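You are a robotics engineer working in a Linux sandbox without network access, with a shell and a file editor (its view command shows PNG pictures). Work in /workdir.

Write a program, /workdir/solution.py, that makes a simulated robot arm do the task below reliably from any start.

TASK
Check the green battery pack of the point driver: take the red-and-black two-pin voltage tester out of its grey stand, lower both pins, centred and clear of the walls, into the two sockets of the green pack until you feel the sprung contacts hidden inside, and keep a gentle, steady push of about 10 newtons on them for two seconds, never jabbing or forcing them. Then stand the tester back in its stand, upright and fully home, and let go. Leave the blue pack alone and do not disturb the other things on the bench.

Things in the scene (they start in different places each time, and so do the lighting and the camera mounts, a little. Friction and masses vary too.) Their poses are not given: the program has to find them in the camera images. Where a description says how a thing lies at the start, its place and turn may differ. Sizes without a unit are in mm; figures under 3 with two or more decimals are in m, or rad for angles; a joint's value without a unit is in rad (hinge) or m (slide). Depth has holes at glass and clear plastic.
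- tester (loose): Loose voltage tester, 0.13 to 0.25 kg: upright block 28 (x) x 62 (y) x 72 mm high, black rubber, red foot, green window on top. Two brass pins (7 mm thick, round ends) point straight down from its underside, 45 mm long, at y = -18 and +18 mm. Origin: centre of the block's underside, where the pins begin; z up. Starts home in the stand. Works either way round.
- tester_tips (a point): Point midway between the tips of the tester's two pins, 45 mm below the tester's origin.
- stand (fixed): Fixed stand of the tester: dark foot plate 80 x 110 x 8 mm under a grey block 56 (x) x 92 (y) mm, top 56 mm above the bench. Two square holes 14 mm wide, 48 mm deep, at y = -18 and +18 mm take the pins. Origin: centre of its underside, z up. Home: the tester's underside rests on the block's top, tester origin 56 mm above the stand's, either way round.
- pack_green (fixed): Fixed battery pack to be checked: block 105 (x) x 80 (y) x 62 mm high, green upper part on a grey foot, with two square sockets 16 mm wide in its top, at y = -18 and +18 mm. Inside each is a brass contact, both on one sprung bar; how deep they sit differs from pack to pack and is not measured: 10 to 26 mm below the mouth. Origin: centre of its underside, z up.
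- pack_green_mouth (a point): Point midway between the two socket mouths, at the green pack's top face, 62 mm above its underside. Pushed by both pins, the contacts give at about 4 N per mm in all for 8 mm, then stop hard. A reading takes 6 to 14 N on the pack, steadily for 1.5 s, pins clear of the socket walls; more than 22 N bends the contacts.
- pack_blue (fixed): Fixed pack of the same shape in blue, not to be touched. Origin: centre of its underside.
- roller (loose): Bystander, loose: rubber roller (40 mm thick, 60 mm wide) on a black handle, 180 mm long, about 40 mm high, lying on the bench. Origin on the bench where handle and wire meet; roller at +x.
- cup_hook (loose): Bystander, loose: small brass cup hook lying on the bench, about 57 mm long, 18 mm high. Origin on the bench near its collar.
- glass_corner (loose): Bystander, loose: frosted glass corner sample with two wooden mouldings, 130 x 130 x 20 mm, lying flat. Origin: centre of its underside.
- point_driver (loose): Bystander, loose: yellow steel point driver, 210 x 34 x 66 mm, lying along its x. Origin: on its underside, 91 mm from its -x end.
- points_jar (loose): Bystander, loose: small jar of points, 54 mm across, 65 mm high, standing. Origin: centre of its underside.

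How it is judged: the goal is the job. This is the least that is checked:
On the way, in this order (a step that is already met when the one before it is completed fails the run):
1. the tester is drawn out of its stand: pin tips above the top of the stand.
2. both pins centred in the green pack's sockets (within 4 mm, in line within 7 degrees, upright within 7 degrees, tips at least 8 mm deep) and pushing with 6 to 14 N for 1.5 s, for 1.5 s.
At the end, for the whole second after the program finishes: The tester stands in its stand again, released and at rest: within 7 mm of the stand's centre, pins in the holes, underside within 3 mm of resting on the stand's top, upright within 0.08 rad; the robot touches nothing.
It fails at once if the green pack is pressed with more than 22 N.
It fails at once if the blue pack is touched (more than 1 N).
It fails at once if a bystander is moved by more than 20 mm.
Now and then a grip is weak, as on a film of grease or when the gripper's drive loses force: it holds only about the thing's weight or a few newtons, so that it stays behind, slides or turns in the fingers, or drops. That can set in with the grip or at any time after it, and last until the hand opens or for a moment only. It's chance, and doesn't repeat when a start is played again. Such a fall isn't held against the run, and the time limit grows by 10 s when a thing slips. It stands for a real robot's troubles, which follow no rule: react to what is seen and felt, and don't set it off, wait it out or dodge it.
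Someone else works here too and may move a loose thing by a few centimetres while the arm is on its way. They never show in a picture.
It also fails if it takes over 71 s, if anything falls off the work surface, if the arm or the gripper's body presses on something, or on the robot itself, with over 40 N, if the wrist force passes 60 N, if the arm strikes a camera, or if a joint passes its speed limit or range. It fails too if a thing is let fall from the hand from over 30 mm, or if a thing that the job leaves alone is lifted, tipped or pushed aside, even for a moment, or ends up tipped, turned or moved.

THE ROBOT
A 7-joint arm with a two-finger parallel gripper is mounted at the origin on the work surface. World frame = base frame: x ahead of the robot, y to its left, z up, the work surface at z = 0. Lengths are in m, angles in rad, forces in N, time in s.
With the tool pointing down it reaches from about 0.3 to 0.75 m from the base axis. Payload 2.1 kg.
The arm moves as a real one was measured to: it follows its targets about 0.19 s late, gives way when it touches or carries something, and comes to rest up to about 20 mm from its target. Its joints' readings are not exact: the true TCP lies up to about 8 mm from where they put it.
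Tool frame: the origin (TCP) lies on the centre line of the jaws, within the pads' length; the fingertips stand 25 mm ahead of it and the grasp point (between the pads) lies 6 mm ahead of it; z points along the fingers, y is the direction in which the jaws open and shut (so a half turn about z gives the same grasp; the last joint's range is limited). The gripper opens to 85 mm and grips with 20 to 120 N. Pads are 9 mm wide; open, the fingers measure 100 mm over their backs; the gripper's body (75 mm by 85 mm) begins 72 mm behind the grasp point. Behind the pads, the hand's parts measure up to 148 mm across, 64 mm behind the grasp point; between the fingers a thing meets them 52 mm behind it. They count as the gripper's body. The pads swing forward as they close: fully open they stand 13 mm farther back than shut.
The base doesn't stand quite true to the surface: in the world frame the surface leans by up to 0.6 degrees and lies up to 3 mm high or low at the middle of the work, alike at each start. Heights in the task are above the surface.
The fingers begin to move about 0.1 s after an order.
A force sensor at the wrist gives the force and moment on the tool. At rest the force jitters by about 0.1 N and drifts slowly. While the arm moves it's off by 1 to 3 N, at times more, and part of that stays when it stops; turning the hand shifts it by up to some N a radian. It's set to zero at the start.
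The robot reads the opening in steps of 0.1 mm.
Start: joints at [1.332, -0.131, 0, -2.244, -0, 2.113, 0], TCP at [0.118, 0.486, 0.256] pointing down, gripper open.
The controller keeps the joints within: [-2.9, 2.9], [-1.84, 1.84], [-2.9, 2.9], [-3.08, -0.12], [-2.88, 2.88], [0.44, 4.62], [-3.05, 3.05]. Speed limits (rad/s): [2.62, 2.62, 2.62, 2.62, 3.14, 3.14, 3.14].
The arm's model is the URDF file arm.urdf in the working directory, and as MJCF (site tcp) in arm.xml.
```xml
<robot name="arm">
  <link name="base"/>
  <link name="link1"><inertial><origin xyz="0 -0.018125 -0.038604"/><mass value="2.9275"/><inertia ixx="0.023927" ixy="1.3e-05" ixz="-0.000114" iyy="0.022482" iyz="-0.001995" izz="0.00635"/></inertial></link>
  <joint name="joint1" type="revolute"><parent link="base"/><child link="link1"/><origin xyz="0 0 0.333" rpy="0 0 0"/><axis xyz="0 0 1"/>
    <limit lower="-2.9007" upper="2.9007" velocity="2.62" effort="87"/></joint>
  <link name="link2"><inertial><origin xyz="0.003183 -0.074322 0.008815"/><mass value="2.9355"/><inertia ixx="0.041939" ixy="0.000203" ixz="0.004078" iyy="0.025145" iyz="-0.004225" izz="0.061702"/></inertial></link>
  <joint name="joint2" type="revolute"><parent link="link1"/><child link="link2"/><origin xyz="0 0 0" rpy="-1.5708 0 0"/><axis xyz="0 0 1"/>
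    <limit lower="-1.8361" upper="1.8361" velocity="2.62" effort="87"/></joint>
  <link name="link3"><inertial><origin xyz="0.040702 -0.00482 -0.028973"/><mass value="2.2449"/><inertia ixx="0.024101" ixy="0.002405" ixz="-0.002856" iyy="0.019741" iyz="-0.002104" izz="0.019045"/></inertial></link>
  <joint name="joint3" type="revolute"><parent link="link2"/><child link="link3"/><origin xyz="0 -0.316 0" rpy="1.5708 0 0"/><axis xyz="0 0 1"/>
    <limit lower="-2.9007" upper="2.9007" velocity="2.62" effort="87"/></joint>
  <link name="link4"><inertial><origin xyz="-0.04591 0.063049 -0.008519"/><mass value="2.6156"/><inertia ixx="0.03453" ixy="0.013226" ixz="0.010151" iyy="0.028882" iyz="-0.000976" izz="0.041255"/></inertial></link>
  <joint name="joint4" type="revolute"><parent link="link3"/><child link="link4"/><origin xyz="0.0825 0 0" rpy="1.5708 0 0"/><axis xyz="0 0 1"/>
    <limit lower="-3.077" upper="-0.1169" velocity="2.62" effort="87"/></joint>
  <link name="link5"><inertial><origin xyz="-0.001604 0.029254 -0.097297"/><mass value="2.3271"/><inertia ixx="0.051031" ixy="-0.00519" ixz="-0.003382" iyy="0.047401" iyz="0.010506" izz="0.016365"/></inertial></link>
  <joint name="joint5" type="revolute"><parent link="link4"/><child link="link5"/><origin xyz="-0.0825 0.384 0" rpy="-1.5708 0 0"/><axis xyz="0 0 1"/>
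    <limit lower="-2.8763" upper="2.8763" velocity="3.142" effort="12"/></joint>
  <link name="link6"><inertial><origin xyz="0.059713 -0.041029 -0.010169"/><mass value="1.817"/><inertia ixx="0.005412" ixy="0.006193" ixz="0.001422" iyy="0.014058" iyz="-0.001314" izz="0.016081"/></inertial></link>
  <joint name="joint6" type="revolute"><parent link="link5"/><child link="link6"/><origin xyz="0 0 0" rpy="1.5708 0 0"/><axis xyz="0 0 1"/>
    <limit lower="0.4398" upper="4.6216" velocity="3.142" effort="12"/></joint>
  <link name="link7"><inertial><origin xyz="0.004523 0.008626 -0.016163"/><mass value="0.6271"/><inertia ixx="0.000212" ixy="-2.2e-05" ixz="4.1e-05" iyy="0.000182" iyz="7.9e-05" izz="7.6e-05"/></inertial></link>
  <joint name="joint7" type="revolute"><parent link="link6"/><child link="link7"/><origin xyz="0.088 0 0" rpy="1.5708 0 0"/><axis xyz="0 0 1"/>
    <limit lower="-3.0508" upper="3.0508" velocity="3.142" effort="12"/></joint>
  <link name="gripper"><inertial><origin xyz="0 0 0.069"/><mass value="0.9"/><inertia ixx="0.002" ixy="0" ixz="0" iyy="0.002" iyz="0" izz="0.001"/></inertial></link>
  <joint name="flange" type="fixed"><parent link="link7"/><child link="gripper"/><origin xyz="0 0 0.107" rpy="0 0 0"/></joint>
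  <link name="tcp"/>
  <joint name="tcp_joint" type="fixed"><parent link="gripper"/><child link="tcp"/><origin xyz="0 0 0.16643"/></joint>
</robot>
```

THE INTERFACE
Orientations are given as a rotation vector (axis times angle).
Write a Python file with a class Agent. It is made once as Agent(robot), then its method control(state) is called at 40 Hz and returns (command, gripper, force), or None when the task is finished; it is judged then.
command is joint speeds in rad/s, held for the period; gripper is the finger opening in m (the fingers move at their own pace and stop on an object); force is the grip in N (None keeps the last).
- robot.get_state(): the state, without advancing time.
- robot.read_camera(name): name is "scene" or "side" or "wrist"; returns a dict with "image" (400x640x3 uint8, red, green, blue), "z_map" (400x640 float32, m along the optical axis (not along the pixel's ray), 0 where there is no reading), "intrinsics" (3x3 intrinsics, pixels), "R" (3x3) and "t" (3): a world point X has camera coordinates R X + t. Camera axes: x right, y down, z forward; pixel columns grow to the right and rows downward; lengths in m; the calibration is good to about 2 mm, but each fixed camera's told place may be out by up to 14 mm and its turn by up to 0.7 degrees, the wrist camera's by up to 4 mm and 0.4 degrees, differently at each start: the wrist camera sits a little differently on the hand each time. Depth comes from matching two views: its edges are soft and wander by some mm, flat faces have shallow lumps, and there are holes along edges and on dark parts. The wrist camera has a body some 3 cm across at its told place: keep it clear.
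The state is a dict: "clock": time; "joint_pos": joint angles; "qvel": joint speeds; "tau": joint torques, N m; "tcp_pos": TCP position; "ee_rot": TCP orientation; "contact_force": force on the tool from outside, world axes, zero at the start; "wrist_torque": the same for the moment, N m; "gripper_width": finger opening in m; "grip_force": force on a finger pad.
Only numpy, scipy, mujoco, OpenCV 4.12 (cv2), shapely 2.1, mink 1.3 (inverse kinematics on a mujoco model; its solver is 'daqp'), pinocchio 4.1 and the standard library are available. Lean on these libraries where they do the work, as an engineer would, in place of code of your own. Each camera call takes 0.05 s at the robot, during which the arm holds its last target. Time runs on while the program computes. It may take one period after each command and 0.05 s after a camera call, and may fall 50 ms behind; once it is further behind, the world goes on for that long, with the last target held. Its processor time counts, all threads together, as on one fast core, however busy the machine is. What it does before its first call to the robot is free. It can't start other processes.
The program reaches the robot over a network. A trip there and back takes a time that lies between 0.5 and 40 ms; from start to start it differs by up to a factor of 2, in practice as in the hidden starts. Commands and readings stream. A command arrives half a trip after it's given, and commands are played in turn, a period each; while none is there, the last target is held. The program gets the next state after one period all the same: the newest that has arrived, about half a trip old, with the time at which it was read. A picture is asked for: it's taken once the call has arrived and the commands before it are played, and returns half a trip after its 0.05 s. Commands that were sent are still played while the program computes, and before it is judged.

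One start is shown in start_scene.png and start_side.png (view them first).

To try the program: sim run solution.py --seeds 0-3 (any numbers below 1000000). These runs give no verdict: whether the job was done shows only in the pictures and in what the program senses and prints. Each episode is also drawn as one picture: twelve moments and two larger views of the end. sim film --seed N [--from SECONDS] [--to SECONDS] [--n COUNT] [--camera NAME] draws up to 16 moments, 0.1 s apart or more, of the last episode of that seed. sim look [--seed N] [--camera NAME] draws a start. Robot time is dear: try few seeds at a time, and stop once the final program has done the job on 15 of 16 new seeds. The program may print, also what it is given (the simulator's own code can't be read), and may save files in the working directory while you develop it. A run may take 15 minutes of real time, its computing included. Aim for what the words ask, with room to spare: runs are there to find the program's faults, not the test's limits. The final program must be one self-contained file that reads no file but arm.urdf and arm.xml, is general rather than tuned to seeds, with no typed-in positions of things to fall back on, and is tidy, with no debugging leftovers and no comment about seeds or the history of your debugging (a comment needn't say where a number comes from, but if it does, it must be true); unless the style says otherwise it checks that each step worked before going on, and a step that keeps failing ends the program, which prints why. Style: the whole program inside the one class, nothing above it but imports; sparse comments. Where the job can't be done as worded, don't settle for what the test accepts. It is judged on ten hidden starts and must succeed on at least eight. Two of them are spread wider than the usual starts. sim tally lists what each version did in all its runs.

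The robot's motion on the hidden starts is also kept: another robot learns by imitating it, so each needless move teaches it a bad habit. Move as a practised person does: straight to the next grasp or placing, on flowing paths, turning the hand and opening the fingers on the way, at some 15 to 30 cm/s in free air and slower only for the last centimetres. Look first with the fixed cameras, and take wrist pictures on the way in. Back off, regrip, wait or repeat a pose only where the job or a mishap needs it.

View /workdir/start_scene.png

View /workdir/start_side.png

```bash
cd /workdir; ls -la; cat arm.xml; sim --help; sim run --help; nproc
```

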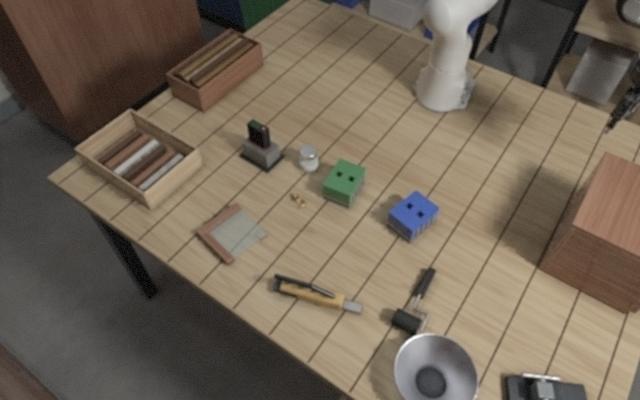

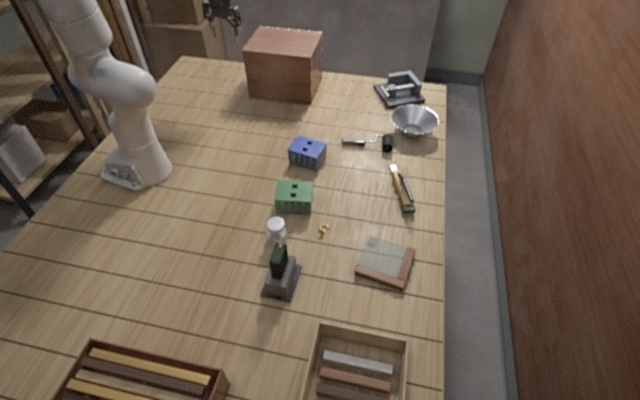

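```text
total 716
drwxr-xr-x  3 agent agent   4096 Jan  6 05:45 .
drwxr-xr-x 23 root  root    4096 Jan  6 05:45 ..
-rw-r--r--  1 agent agent   3549 Jan  1  1970 arm.urdf
-rw-r--r--  1 agent agent   2520 Jan  1  1970 arm.xml
drwxr-xr-x  2 agent agent   4096 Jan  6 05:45 pics
-rw-r--r--  1 agent agent 358602 Jan  1  1970 start_scene.png
-rw-r--r--  1 agent agent 350015 Jan  1  1970 start_side.png
<mujoco model="arm">
  <compiler angle="radian" eulerseq="XYZ"/>
  <worldbody>
    <body name="link1" pos="0 0 0.333" euler="0 0 0">
      <joint name="joint1" axis="0 0 1" range="-2.9007 2.9007" armature="0.159"/>
      <inertial pos="0 -0.018125 -0.038604" mass="2.9275" fullinertia="0.023927 0.022482 0.00635 1.3e-05 -0.000114 -0.001995"/>
      <body name="link2" pos="0 0 0" euler="-1.5708 0 0">
        <joint name="joint2" axis="0 0 1" range="-1.8361 1.8361" armature="0.119"/>
        <inertial pos="0.003183 -0.074322 0.008815" mass="2.9355" fullinertia="0.041939 0.025145 0.061702 0.000203 0.004078 -0.004225"/>
        <body name="link3" pos="0 -0.316 0" euler="1.5708 0 0">
          <joint name="joint3" axis="0 0 1" range="-2.9007 2.9007" armature="0.101"/>
          <inertial pos="0.040702 -0.00482 -0.028973" mass="2.2449" fullinertia="0.024101 0.019741 0.019045 0.002405 -0.002856 -0.002104"/>
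          <body name="link4" pos="0.0825 0 0" euler="1.5708 0 0">
            <joint name="joint4" axis="0 0 1" range="-3.077 -0.1169" armature="0.0946"/>
            <inertial pos="-0.04591 0.063049 -0.008519" mass="2.6156" fullinertia="0.03453 0.028882 0.041255 0.013226 0.010151 -0.000976"/>
            <body name="link5" pos="-0.0825 0.384 0" euler="-1.5708 0 0">
              <joint name="joint5" axis="0 0 1" range="-2.8763 2.8763" armature="0.0529"/>
              <inertial pos="-0.001604 0.029254 -0.097297" mass="2.3271" fullinertia="0.051031 0.047401 0.016365 -0.00519 -0.003382 0.010506"/>
              <body name="link6" pos="0 0 0" euler="1.5708 0 0">
                <joint name="joint6" axis="0 0 1" range="0.4398 4.6216" armature="0.0323"/>
                <inertial pos="0.059713 -0.041029 -0.010169" mass="1.817" fullinertia="0.005412 0.014058 0.016081 0.006193 0.001422 -0.001314"/>
                <body name="link7" pos="0.088 0 0" euler="1.5708 0 0">
                  <joint name="joint7" axis="0 0 1" range="-3.0508 3.0508" armature="0.027"/>
                  <inertial pos="0.004523 0.008626 -0.016163" mass="0.6271" fullinertia="0.000212 0.000182 7.6e-05 -2.2e-05 4.1e-05 7.9e-05"/>
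                  <body name="gripper" pos="0 0 0.107" euler="0 0 0">
                    <inertial pos="0 0 0.069" mass="0.9" diaginertia="0.002 0.002 0.001"/>
                    <site name="tcp" pos="0 0 0.16643"/>
                  </body>
                </body>
              </body>
            </body>
          </body>
        </body>
      </body>
    </body>
  </worldbody>
</mujoco>usage: sim [-h] {run,look,film,tally} ...

positional arguments:
  {run,look,film,tally}

options:
  -h, --help            show this help message and exit
usage: sim run [-h] [--seeds SEEDS] [--film] program

positional arguments:
  program

options:
  -h, --help     show this help message and exit
  --seeds SEEDS
  --film
4
```

```bash
cd /workdir; sim look --help; sim film --help; sim tally; ls pics; for s in 1 2 3; do sim look --seed $s; done; sim look --seed 1 --camera wrist; ls pics; python -c "import matplotlib; print(matplotlib.__version__)"
```

```text
usage: sim look [-h] [--seed SEED] [--camera CAMERA]

options:
  -h, --help       show this help message and exit
  --seed SEED
  --camera CAMERA
usage: sim film [-h] [--seed SEED] [--from START] [--to STOP] [--n N]
                [--camera CAMERA]

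options:
  -h, --help       show this help message and exit
  --seed SEED
  --from START
  --to STOP
  --n N
  --camera CAMERA
no runs yet
picture: /workdir/pics/look_1.png
picture: /workdir/pics/look_2.png
picture: /workdir/pics/look_3.png
picture: /workdir/pics/look_4.png
look_1.png
look_2.png
look_3.png
look_4.png
Traceback (most recent call last):
  File "<string>", line 1, in <module>
    import matplotlib; print(matplotlib.__version__)
    ^^^^^^^^^^^^^^^^^
ModuleNotFoundError: No module named 'matplotlib'
```

View /workdir/pics/look_1.png

View /workdir/pics/look_2.png

View /workdir/pics/look_3.png

View /workdir/pics/look_4.png

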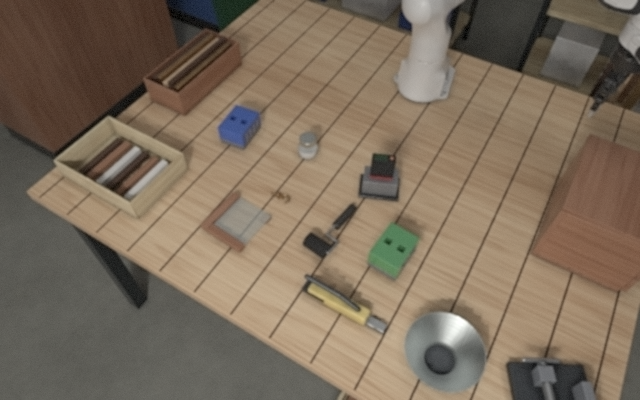

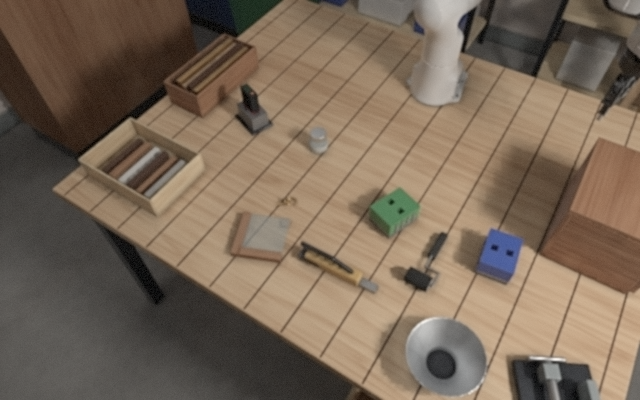

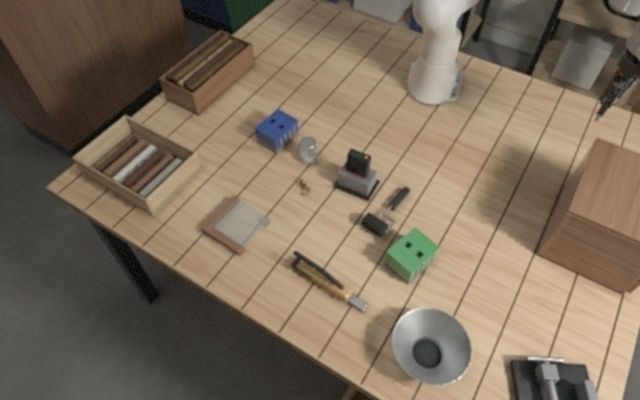

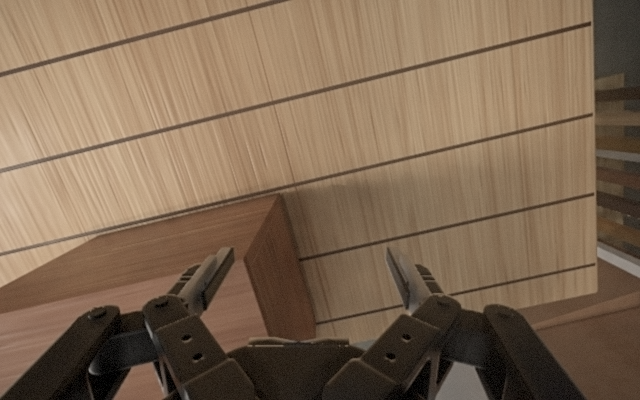

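```bash
cd /workdir; mkdir -p dev data; cat > dev/probe0.py <<'E'
import numpy as np, pickle, glob
class Agent:
    def __init__(s, robot):
        s.r=robot
    def control(s, st):
        d={n:s.r.read_camera(n) for n in ("scene","side","wrist")}
        d['st']=st; d['st2']=s.r.get_state()
        k=len(glob.glob('/workdir/data/start_*.pkl'))
        import os
        pickle.dump(d,open('/workdir/data/start_%d_%d.pkl'%(k,os.getpid()),'wb'))
        print(k,st, d['st2']['clock'])
        return None
E
time sim run dev/probe0.py --seeds 0-3; ls data pics
```

```text
seed 0: ran (1.47 s)
  peaks (forces smoothed over 0.04 s; joint_speed as a share of its limit): {'wrist_N': 0.05, 'joint_speed': 0.0}
  printed:
    3 {'clock': 0.0, 'joint_pos': array([ 1.33198492e+00, -1.27418154e-01,  2.37292191e-05, -2.24927153e+00,
           -1.17377587e-09,  2.11199467e+00,  2.84827231e-05]), 'qvel': array([-2.16285473e-03, -7.62670026e-04, -1.79905328e-03, -7.59778008e-05,
            1.11748982e-03,  3.03831301e-03,  5.33193557e-04]), 'tau': array([  0.15542115, -27.57611174,   0.0684075 ,  24.24470722,
             0.68146597,   2.71908904,   0.05727682]), 'tcp_pos': array([0.11763105, 0.48321757, 0.25187141]), 'ee_rot': array([ 2.46544167,  1.93721545, -0.01214993]), 'contact_force': array([0., 0., 0.]), 'wrist_torque': array([-0.00202664, -0.0013109 , -0.00304838]), 'grip_force': 0.0, 'gripper_width': 0.085374} 0.1667
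seed 1: ran (1.47 s)
  peaks (forces smoothed over 0.04 s; joint_speed as a share of its limit): {'wrist_N': 0.05, 'joint_speed': 0.0}
  printed:
    2 {'clock': 0.0, 'joint_pos': array([ 1.33200324e+00, -1.27401361e-01, -1.82534171e-06, -2.24928977e+00,
            5.17515426e-06,  2.11204314e+00, -7.73616357e-06]), 'qvel': array([-1.84594264e-03,  4.21732204e-05,  2.33568047e-03,  1.79885860e-03,
            1.38952929e-03,  1.39329183e-03,  1.15408211e-03]), 'tau': array([  0.15624934, -27.56994921,   0.07137005,  24.25204302,
             0.68695547,   2.72145588,   0.05718033]), 'tcp_pos': array([0.11763431, 0.48322145, 0.25185888]), 'ee_rot': array([ 2.46542741,  1.93725712, -0.01214106]), 'contact_force': array([0., 0., 0.]), 'wrist_torque': array([ 0.00300817, -0.00688256,  0.00203628]), 'grip_force': 0.0, 'gripper_width': 0.085374} 0.1667
seed 2: ran (1.47 s)
  peaks (forces smoothed over 0.04 s; joint_speed as a share of its limit): {'wrist_N': 0.05, 'joint_speed': 0.0}
  printed:
    1 {'clock': 0.0, 'joint_pos': array([ 1.33202791e+00, -1.27400734e-01,  9.95996653e-06, -2.24927324e+00,
           -1.47610075e-05,  2.11205784e+00,  4.47574068e-06]), 'qvel': array([ 0.0013553 ,  0.00090686,  0.00129454, -0.00165593,  0.001122  ,
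            0.00028749,  0.00048417]), 'tau': array([  0.15530997, -27.57560571,   0.06215967,  24.24464   ,
             0.68315426,   2.71950728,   0.05061107]), 'tcp_pos': array([0.11762305, 0.48323518, 0.25186736]), 'ee_rot': array([ 2.46539743,  1.93730234, -0.01208517]), 'contact_force': array([0., 0., 0.]), 'wrist_torque': array([ 0.0007576 ,  0.00395244, -0.00215265]), 'grip_force': 0.0, 'gripper_width': 0.085374} 0.1667
seed 3: ran (1.47 s)
  peaks (forces smoothed over 0.04 s; joint_speed as a share of its limit): {'wrist_N': 0.05, 'joint_speed': 0.0}
  printed:
    0 {'clock': 0.0, 'joint_pos': array([ 1.33201013e+00, -1.27404031e-01, -8.34201766e-06, -2.24927532e+00,
            2.98374247e-05,  2.11203348e+00,  1.02538452e-05]), 'qvel': array([ 2.24058753e-04,  1.33457772e-03, -4.31904054e-04, -1.15133833e-03,
            7.20347605e-05, -1.57036599e-03,  2.01550373e-04]), 'tau': array([  0.16156654, -27.5729741 ,   0.06537706,  24.23901206,
             0.68299405,   2.72308416,   0.05846647]), 'tcp_pos': array([0.11763032, 0.48322595, 0.25186597]), 'ee_rot': array([ 2.4654739 ,  1.93723311, -0.01215308]), 'contact_force': array([0., 0., 0.]), 'wrist_torque': array([-0.00200207, -0.00278324, -0.00425606]), 'grip_force': 0.0, 'gripper_width': 0.085374} 0.1667
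4 run
data:
start_0_1144.pkl
start_1_1142.pkl
start_2_1143.pkl
start_3_1146.pkl

pics:
look_1.png
look_2.png
look_3.png
look_4.png

real	0m5.652s
user	0m0.018s
sys	0m0.013s
```

```bash
cd /workdir; cat > dev/v0.py <<'E'
import numpy as np, pickle, glob, cv2
from scipy.spatial.transform import Rotation as Ro
np.set_printoptions(precision=4,suppress=True)
ims=[]
for f in sorted(glob.glob('data/start_*.pkl')):
    d=pickle.load(open(f,'rb'))
    Rt=Ro.from_rotvec(d['st']['ee_rot']).as_matrix(); p=d['st']['tcp_pos']
    tops=[]
    for n in ('scene','side','wrist'):
        c=d[n]; C=-c['R'].T@c['t']
        print(n,c.keys() if n=='wrist' else '',c['intrinsics'][[0,1,0,1],[0,1,2,2]],C)
        if n=='wrist': print(Rt.T@(C-p)); print(Rt.T@c['R'].T); continue
        v,u=np.mgrid[:400,:640]; K=c['intrinsics']; z=c['z_map']
        P=np.stack([(u-K[0,2])/K[0,0]*z,(v-K[1,2])/K[1,1]*z,z],-1)
        W=(P-c['t'])@c['R']
        h=cv2.applyColorMap(np.clip((W[...,2]+.02)/.17*255,0,255).astype(np.uint8),cv2.COLORMAP_TURBO); h[z==0]=0
        tops.append(h)
        m=(z>0)&(W[...,2]>.06)&(W[...,0]<.3)&(W[...,0]>.1)&(W[...,1]>.3)&(W[...,2]<.22)
    ims.append(np.hstack(tops))
cv2.imwrite('pics/h.png',np.vstack(ims[:3]))
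E
python dev/v0.py
```

View /workdir/pics/h.png

```text
scene  [481.6676 481.6676 318.8224 195.2262] [1.2335 0.364  1.0699]
side  [398.4384 398.4384 316.5009 196.2252] [ 0.7346 -0.7913  0.8899]
wrist dict_keys(['image', 'z_map', 'intrinsics', 'R', 't']) [305.7641 305.7641 323.7618 194.859 ] [0.0943 0.4109 0.4   ]
[-0.0773 -0.0056 -0.1474]
[[ 0.0004  0.9627  0.2704]
 [-1.      0.0002  0.0008]
 [ 0.0007 -0.2704  0.9627]]
scene  [481.6676 481.6676 318.8224 195.2262] [1.2316 0.3776 1.068 ]
side  [398.4384 398.4384 316.5009 196.2252] [ 0.7534 -0.8004  0.9241]
wrist dict_keys(['image', 'z_map', 'intrinsics', 'R', 't']) [305.7641 305.7641 323.7618 194.859 ] [0.0943 0.4109 0.4   ]
[-0.0773 -0.0056 -0.1474]
[[ 0.0005  0.9627  0.2704]
 [-1.      0.0003  0.0007]
 [ 0.0006 -0.2704  0.9627]]
scene  [481.6676 481.6676 318.8224 195.2262] [1.2213 0.3459 1.0442]
side  [398.4384 398.4384 316.5009 196.2252] [ 0.755  -0.8093  0.901 ]
wrist dict_keys(['image', 'z_map', 'intrinsics', 'R', 't']) [305.7641 305.7641 323.7618 194.859 ] [0.0943 0.4109 0.4   ]
[-0.0773 -0.0056 -0.1474]
[[ 0.0005  0.9627  0.2705]
 [-1.      0.0003  0.0008]
 [ 0.0007 -0.2705  0.9627]]
scene  [481.6676 481.6676 318.8224 195.2262] [1.2148 0.3651 1.0901]
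side  [398.4384 398.4384 316.5009 196.2252] [ 0.7553 -0.8228  0.8856]
wrist dict_keys(['image', 'z_map', 'intrinsics', 'R', 't']) [305.7641 305.7641 323.7618 194.859 ] [0.0943 0.4109 0.4   ]
[-0.0773 -0.0056 -0.1474]
[[ 0.0004  0.9627  0.2705]
 [-1.      0.0002  0.0007]
 [ 0.0006 -0.2705  0.9627]]
```

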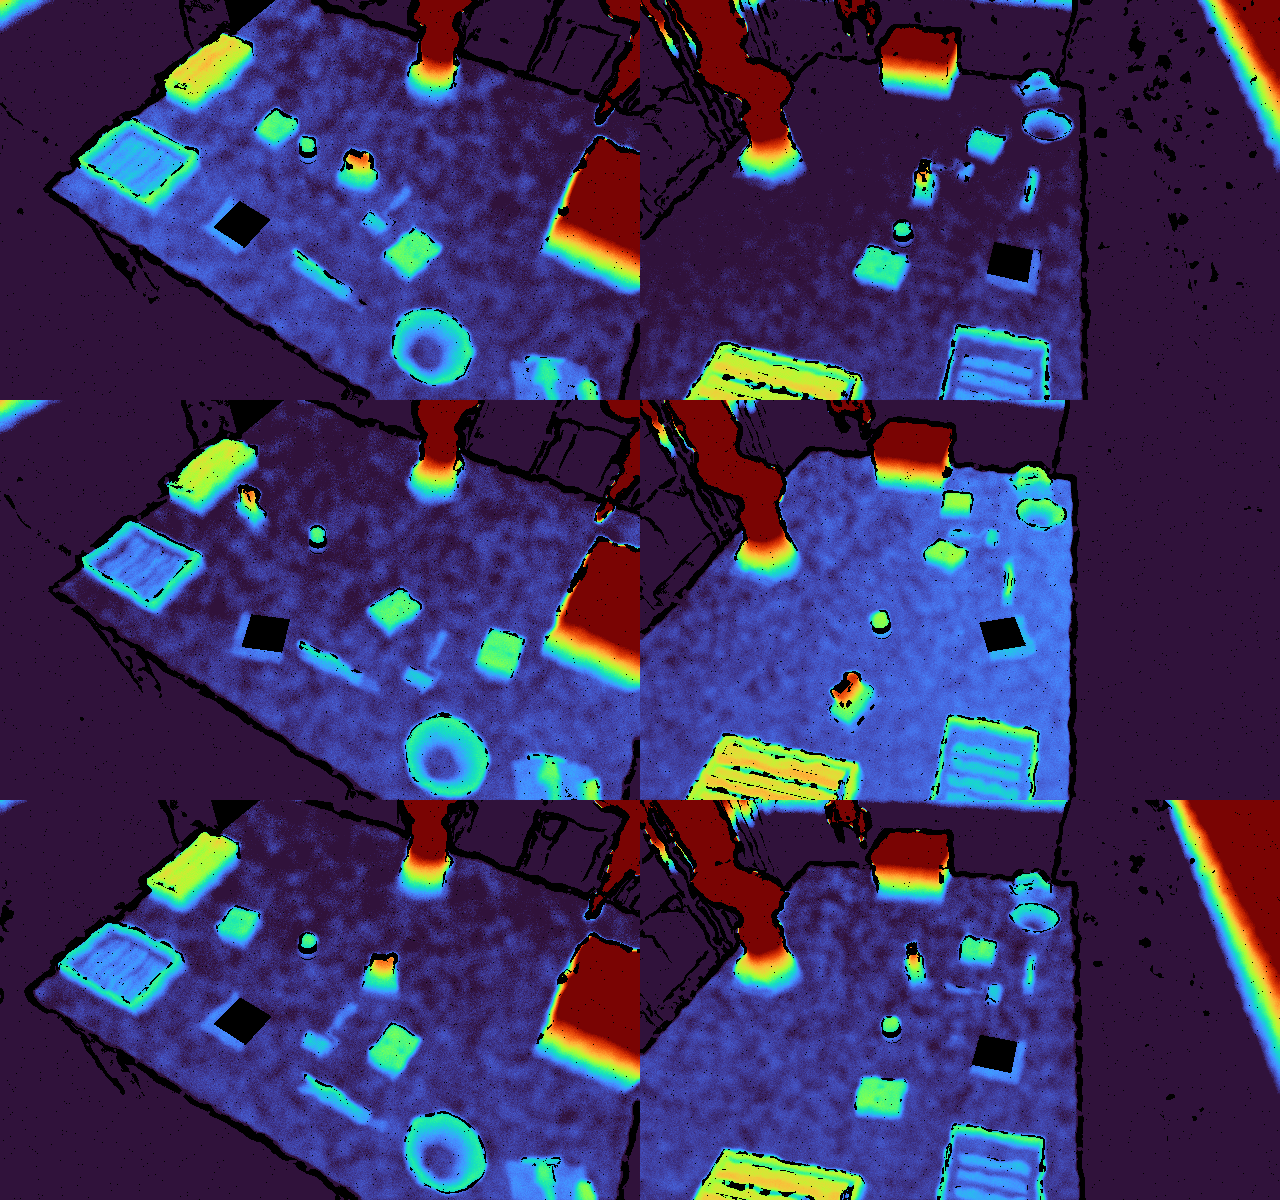

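```bash
cd /workdir; cat > dev/v1.py <<'E'
import numpy as np, pickle, glob, cv2
np.set_printoptions(precision=4,suppress=True)
rows=[]
for f in sorted(glob.glob('data/start_*.pkl')):
    d=pickle.load(open(f,'rb'))
    row=[]
    for n in ('scene','side'):
        c=d[n]
        v,u=np.mgrid[:400,:640]; K=c['intrinsics']; z=c['z_map']
        P=np.stack([(u-K[0,2])/K[0,0]*z,(v-K[1,2])/K[1,1]*z,z],-1)
        W=((P-c['t'])@c['R'])[z>0]; col=c['image'][z>0]
        m=(W[:,0]>.2)&(W[:,0]<.8)&(abs(W[:,1])<.45)&(abs(W[:,2])<.04)
        A=np.c_[W[:,:2],np.ones(len(W))]; k=m
        for th in (.02,.01,.006,.006):
            co=np.linalg.lstsq(A[k],W[k,2],rcond=None)[0]; k=m&(abs(A@co-W[:,2])<th)
        W[:,2]-=A@co
        print(n,co,W[k,2].std())
        b=(W[:,0]>.15)&(W[:,0]<.6)&(W[:,1]>.4)&(W[:,1]<.8)&(W[:,2]>.1)&(W[:,2]<.225)
        print(' box',np.percentile(W[b],[1,50,90,99],axis=0).T)
        im=np.zeros((450,650,3),np.uint8)
        o=np.argsort(W[:,2]); 
        for p,cc in zip(W[o],col[o]):
            if -.03<p[2]<.3: cv2.circle(im,(int((p[1]+.6)*500),int(p[0]*500)),1,cc[::-1].tolist(),-1)
        for x in np.arange(0,.9,.1): cv2.line(im,(0,int(x*500)),(650,int(x*500)),(255,255,255))
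        for y in np.arange(-.6,.7,.1): cv2.line(im,(int((y+.6)*500+.5),0),(int((y+.6)*500+.5),450),(255,255,255))
        row.append(im)
    rows.append(np.hstack(row))
cv2.imwrite('pics/h.png',np.vstack(rows[1:]))
ims=[]
for f in sorted(glob.glob('data/start_*.pkl'))[:1]:
    d=pickle.load(open(f,'rb'))
    cv2.imwrite('pics/z.png',np.hstack([cv2.resize(d['scene']['image'][130:290,310:450,::-1],None,fx=5,fy=5,interpolation=cv2.INTER_CUBIC),cv2.resize(d['side']['image'][110:270,250:390,::-1],None,fx=5,fy=5,interpolation=cv2.INTER_CUBIC)]))
E
python dev/v1.py
```

View /workdir/pics/h.png

View /workdir/pics/z.png

```text
scene [ 0.0094 -0.0062 -0.0159] 0.002850209169135004
 box [[0.1743 0.3787 0.4267 0.4301]
 [0.4886 0.5598 0.624  0.6671]
 [0.102  0.1984 0.2033 0.2066]]
side [ 0.0094 -0.0133 -0.0254] 0.0026903935140800066
 box [[0.1835 0.3172 0.4256 0.4387]
 [0.4986 0.5186 0.646  0.6974]
 [0.1018 0.1885 0.2043 0.2076]]
scene [ 0.008   0.009  -0.0179] 0.0028790991764890152
 box [[0.1724 0.3773 0.4243 0.4278]
 [0.5032 0.57   0.6324 0.6755]
 [0.1023 0.1987 0.2041 0.2078]]
side [ 0.0178  0.0008 -0.0107] 0.00262533047719318
 box [[0.1862 0.3255 0.4309 0.4438]
 [0.4867 0.5073 0.6357 0.6909]
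 [0.1025 0.1906 0.2019 0.2056]]
scene [ 0.01    0.0037 -0.0188] 0.00277613765309619
 box [[0.181  0.3843 0.4338 0.4378]
 [0.488  0.5644 0.6308 0.6736]
 [0.1027 0.1983 0.2027 0.2054]]
side [ 0.0016 -0.0058 -0.013 ] 0.0026833522529218063
 box [[0.18   0.3162 0.4195 0.4351]
 [0.485  0.5046 0.6349 0.6919]
 [0.1021 0.1914 0.2044 0.2085]]
scene [-0.0016  0.0071  0.01  ] 0.002921585839401389
 box [[0.1705 0.375  0.4237 0.4908]
 [0.427  0.57   0.6415 0.6855]
 [0.1021 0.1961 0.2012 0.2049]]
side [-0.0029  0.0028  0.0065] 0.0026640358885440902
 box [[0.1759 0.3172 0.4195 0.4293]
 [0.4721 0.4915 0.6234 0.6906]
 [0.1018 0.1842 0.202  0.2062]]
```

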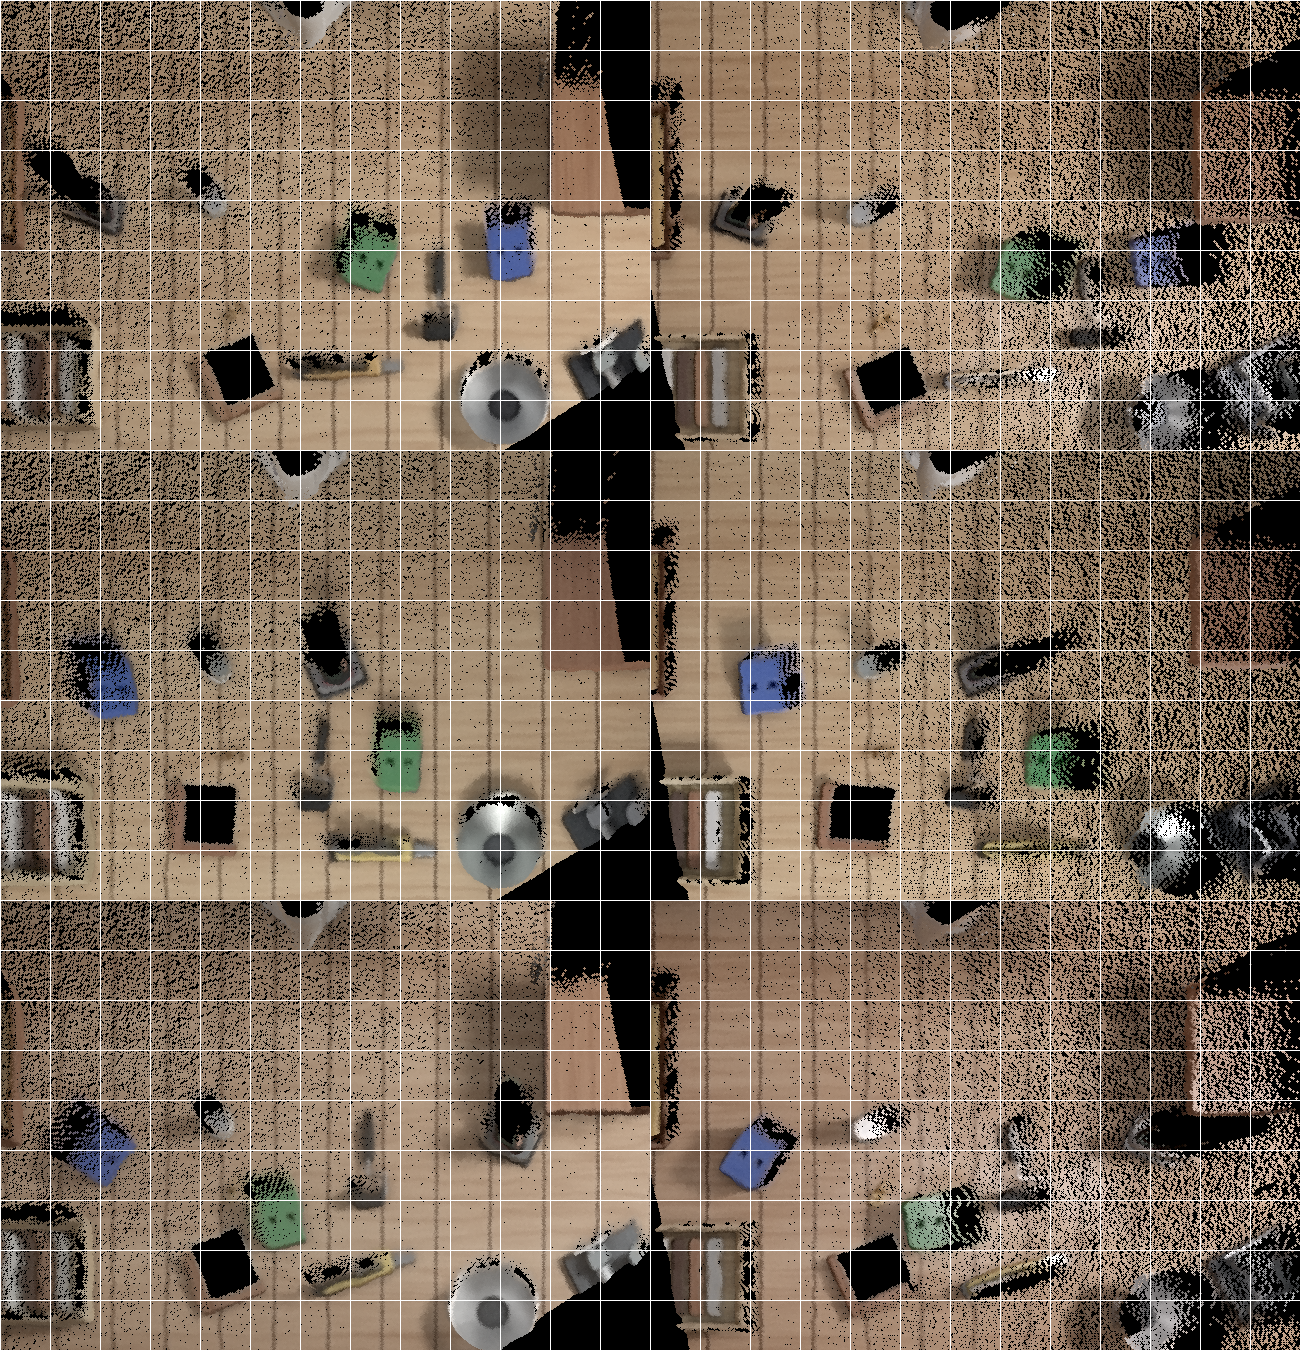

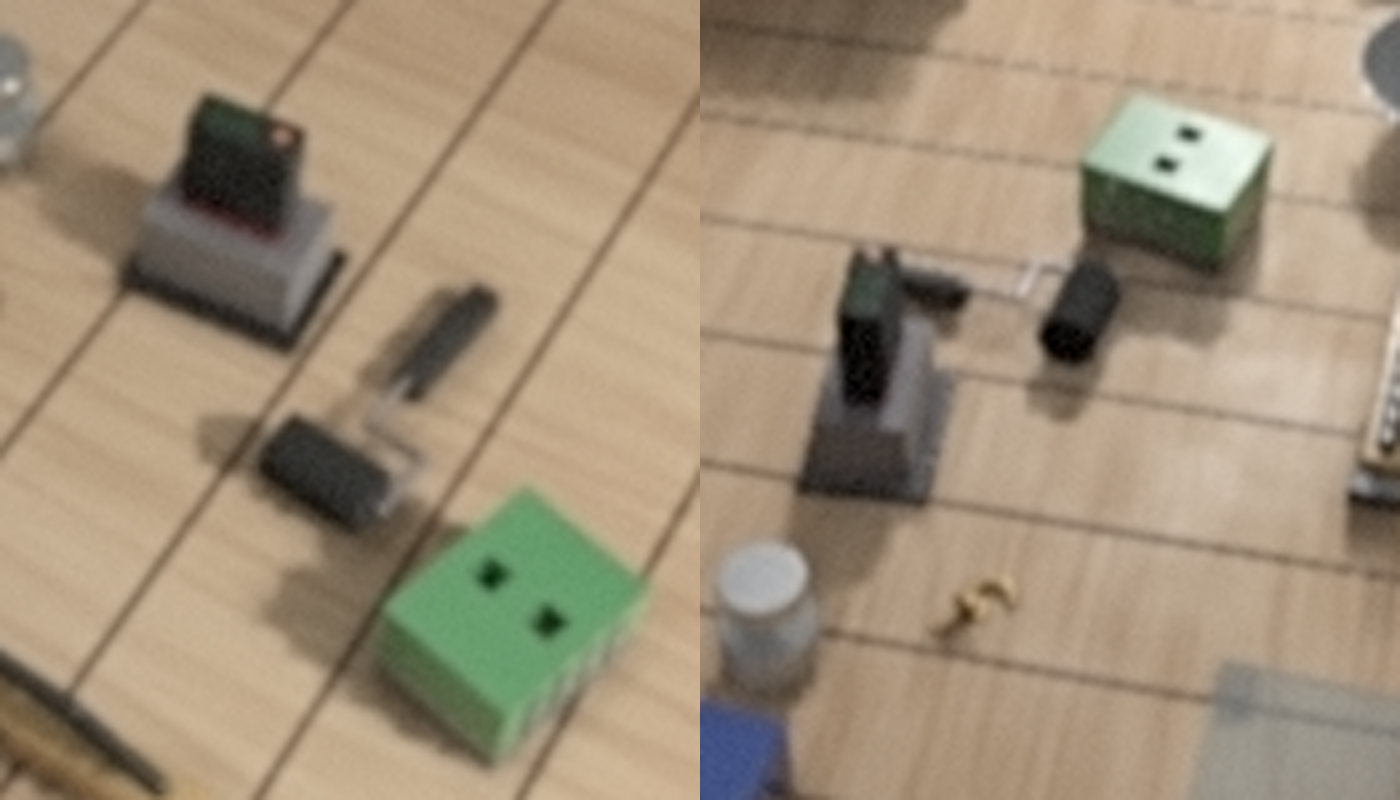

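```bash
cd /workdir; cat > dev/coarse.py <<'E'
import numpy as np, cv2
from scipy.optimize import least_squares
def cloud(c):
    v,u=np.mgrid[:400,:640]; K=c['intrinsics']; z=c['z_map']
    P=np.stack([(u-K[0,2])/K[0,0]*z,(v-K[1,2])/K[1,1]*z,z],-1)
    W=((P-c['t'])@c['R'])[z>0]; col=c['image'][z>0].astype(float)
    m=(np.hypot(W[:,0],W[:,1])<.85)&(W[:,0]>.2)&(abs(W[:,1])<.6)&(W[:,2]>-.05); W=W[m]; col=col[m]
    A=np.c_[W[:,:2],np.ones(len(W))]; k=abs(W[:,2])<.04
    for th in (.015,.008,.006):
        co=np.linalg.lstsq(A[k],W[k,2],rcond=None)[0]; k=abs(A@co-W[:,2])<th
    W[:,2]-=A@co
    return W,col
def peak(P,r):
    from scipy.spatial import cKDTree
    t=cKDTree(P[:,:2]); n=t.query_ball_point(P[:,:2],r,return_length=True)
    c=P[n.argmax(),:2]
    for i in range(3): c=P[np.linalg.norm(P[:,:2]-c,axis=1)<r,:2].mean(0)
    return c,n.max()
def fit(P,c,boxes):
    def res(p):
        d=P[:,:2]-p[:2]; cs,sn=np.cos(p[2]),np.sin(p[2])
        L=np.c_[d[:,0]*cs+d[:,1]*sn,-d[:,0]*sn+d[:,1]*cs,P[:,2]]
        o=[]
        for hx,hy,z0,z1 in boxes:
            q=abs(L-[0,0,(z0+z1)/2])-[hx,hy,(z1-z0)/2]
            o.append(np.linalg.norm(np.maximum(q,0),axis=1)+np.minimum(q.max(1),0))
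        return np.min(o,0)
    r=[least_squares(res,[*c,y],loss='soft_l1',f_scale=.003,x_scale=[.01,.01,.2],max_nfev=15) for y in (0,.8,1.57,-.8)]
    b=min(r,key=lambda a:a.cost); b.x[2]=(b.x[2]+np.pi/2)%np.pi-np.pi/2
    return b.x
def find(c):
    W,col=cloud(c)
    g=(col[:,1]>1.1*col[:,0])&(col[:,1]>1.05*col[:,2])&(abs(W[:,2]-.058)<.015)
    pc,n=peak(W[g],.06)
    m=(np.linalg.norm(W[:,:2]-pc,axis=1)<.08)&(W[:,2]>.02)
    pack=fit(W[m],pc,[(.0525,.04,-.1,.062)])
    t=(W[:,2]>.085)&(W[:,2]<.14)&(col.max(1)<70)&(col[:,0]<1.25*col[:,1]+3)
    sc,n2=peak(W[t],.035)
    m=(np.linalg.norm(W[:,:2]-sc,axis=1)<.07)&(W[:,2]>.02)&(W[:,2]<.14)
    st=fit(W[m],sc,[(.028,.046,-.1,.056),(.014,.031,0,.128)])
    return st,pack,n,n2
if __name__=='__main__':
    import glob,pickle
    np.set_printoptions(precision=3,suppress=True)
    for f in sorted(glob.glob('data/start_*.pkl')):
        d=pickle.load(open(f,'rb'))
        for n in ('scene','side'): print(n,*find(d[n]))
E
python dev/coarse.py
```

```text
scene [ 0.474 -0.011  0.239] [ 0.617  0.223 -0.28 ] 1298 228
side [0.479 0.001 0.012] [ 0.624  0.239 -0.32 ] 197 85
scene [ 0.416 -0.412 -0.365] [ 0.52   0.138 -0.37 ] 1046 130
side [ 0.437 -0.414 -0.327] [ 0.542  0.135 -0.304] 586 297
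scene [0.445 0.073 0.344] [ 0.624  0.199 -0.057] 1325 256
side [0.44  0.073 0.356] [ 0.624  0.197 -0.007] 558 104
scene [ 0.477  0.418 -0.501] [ 0.638 -0.041  0.179] 1046 256
side [ 0.478  0.41  -0.352] [ 0.646 -0.046  0.213] 692 88
```

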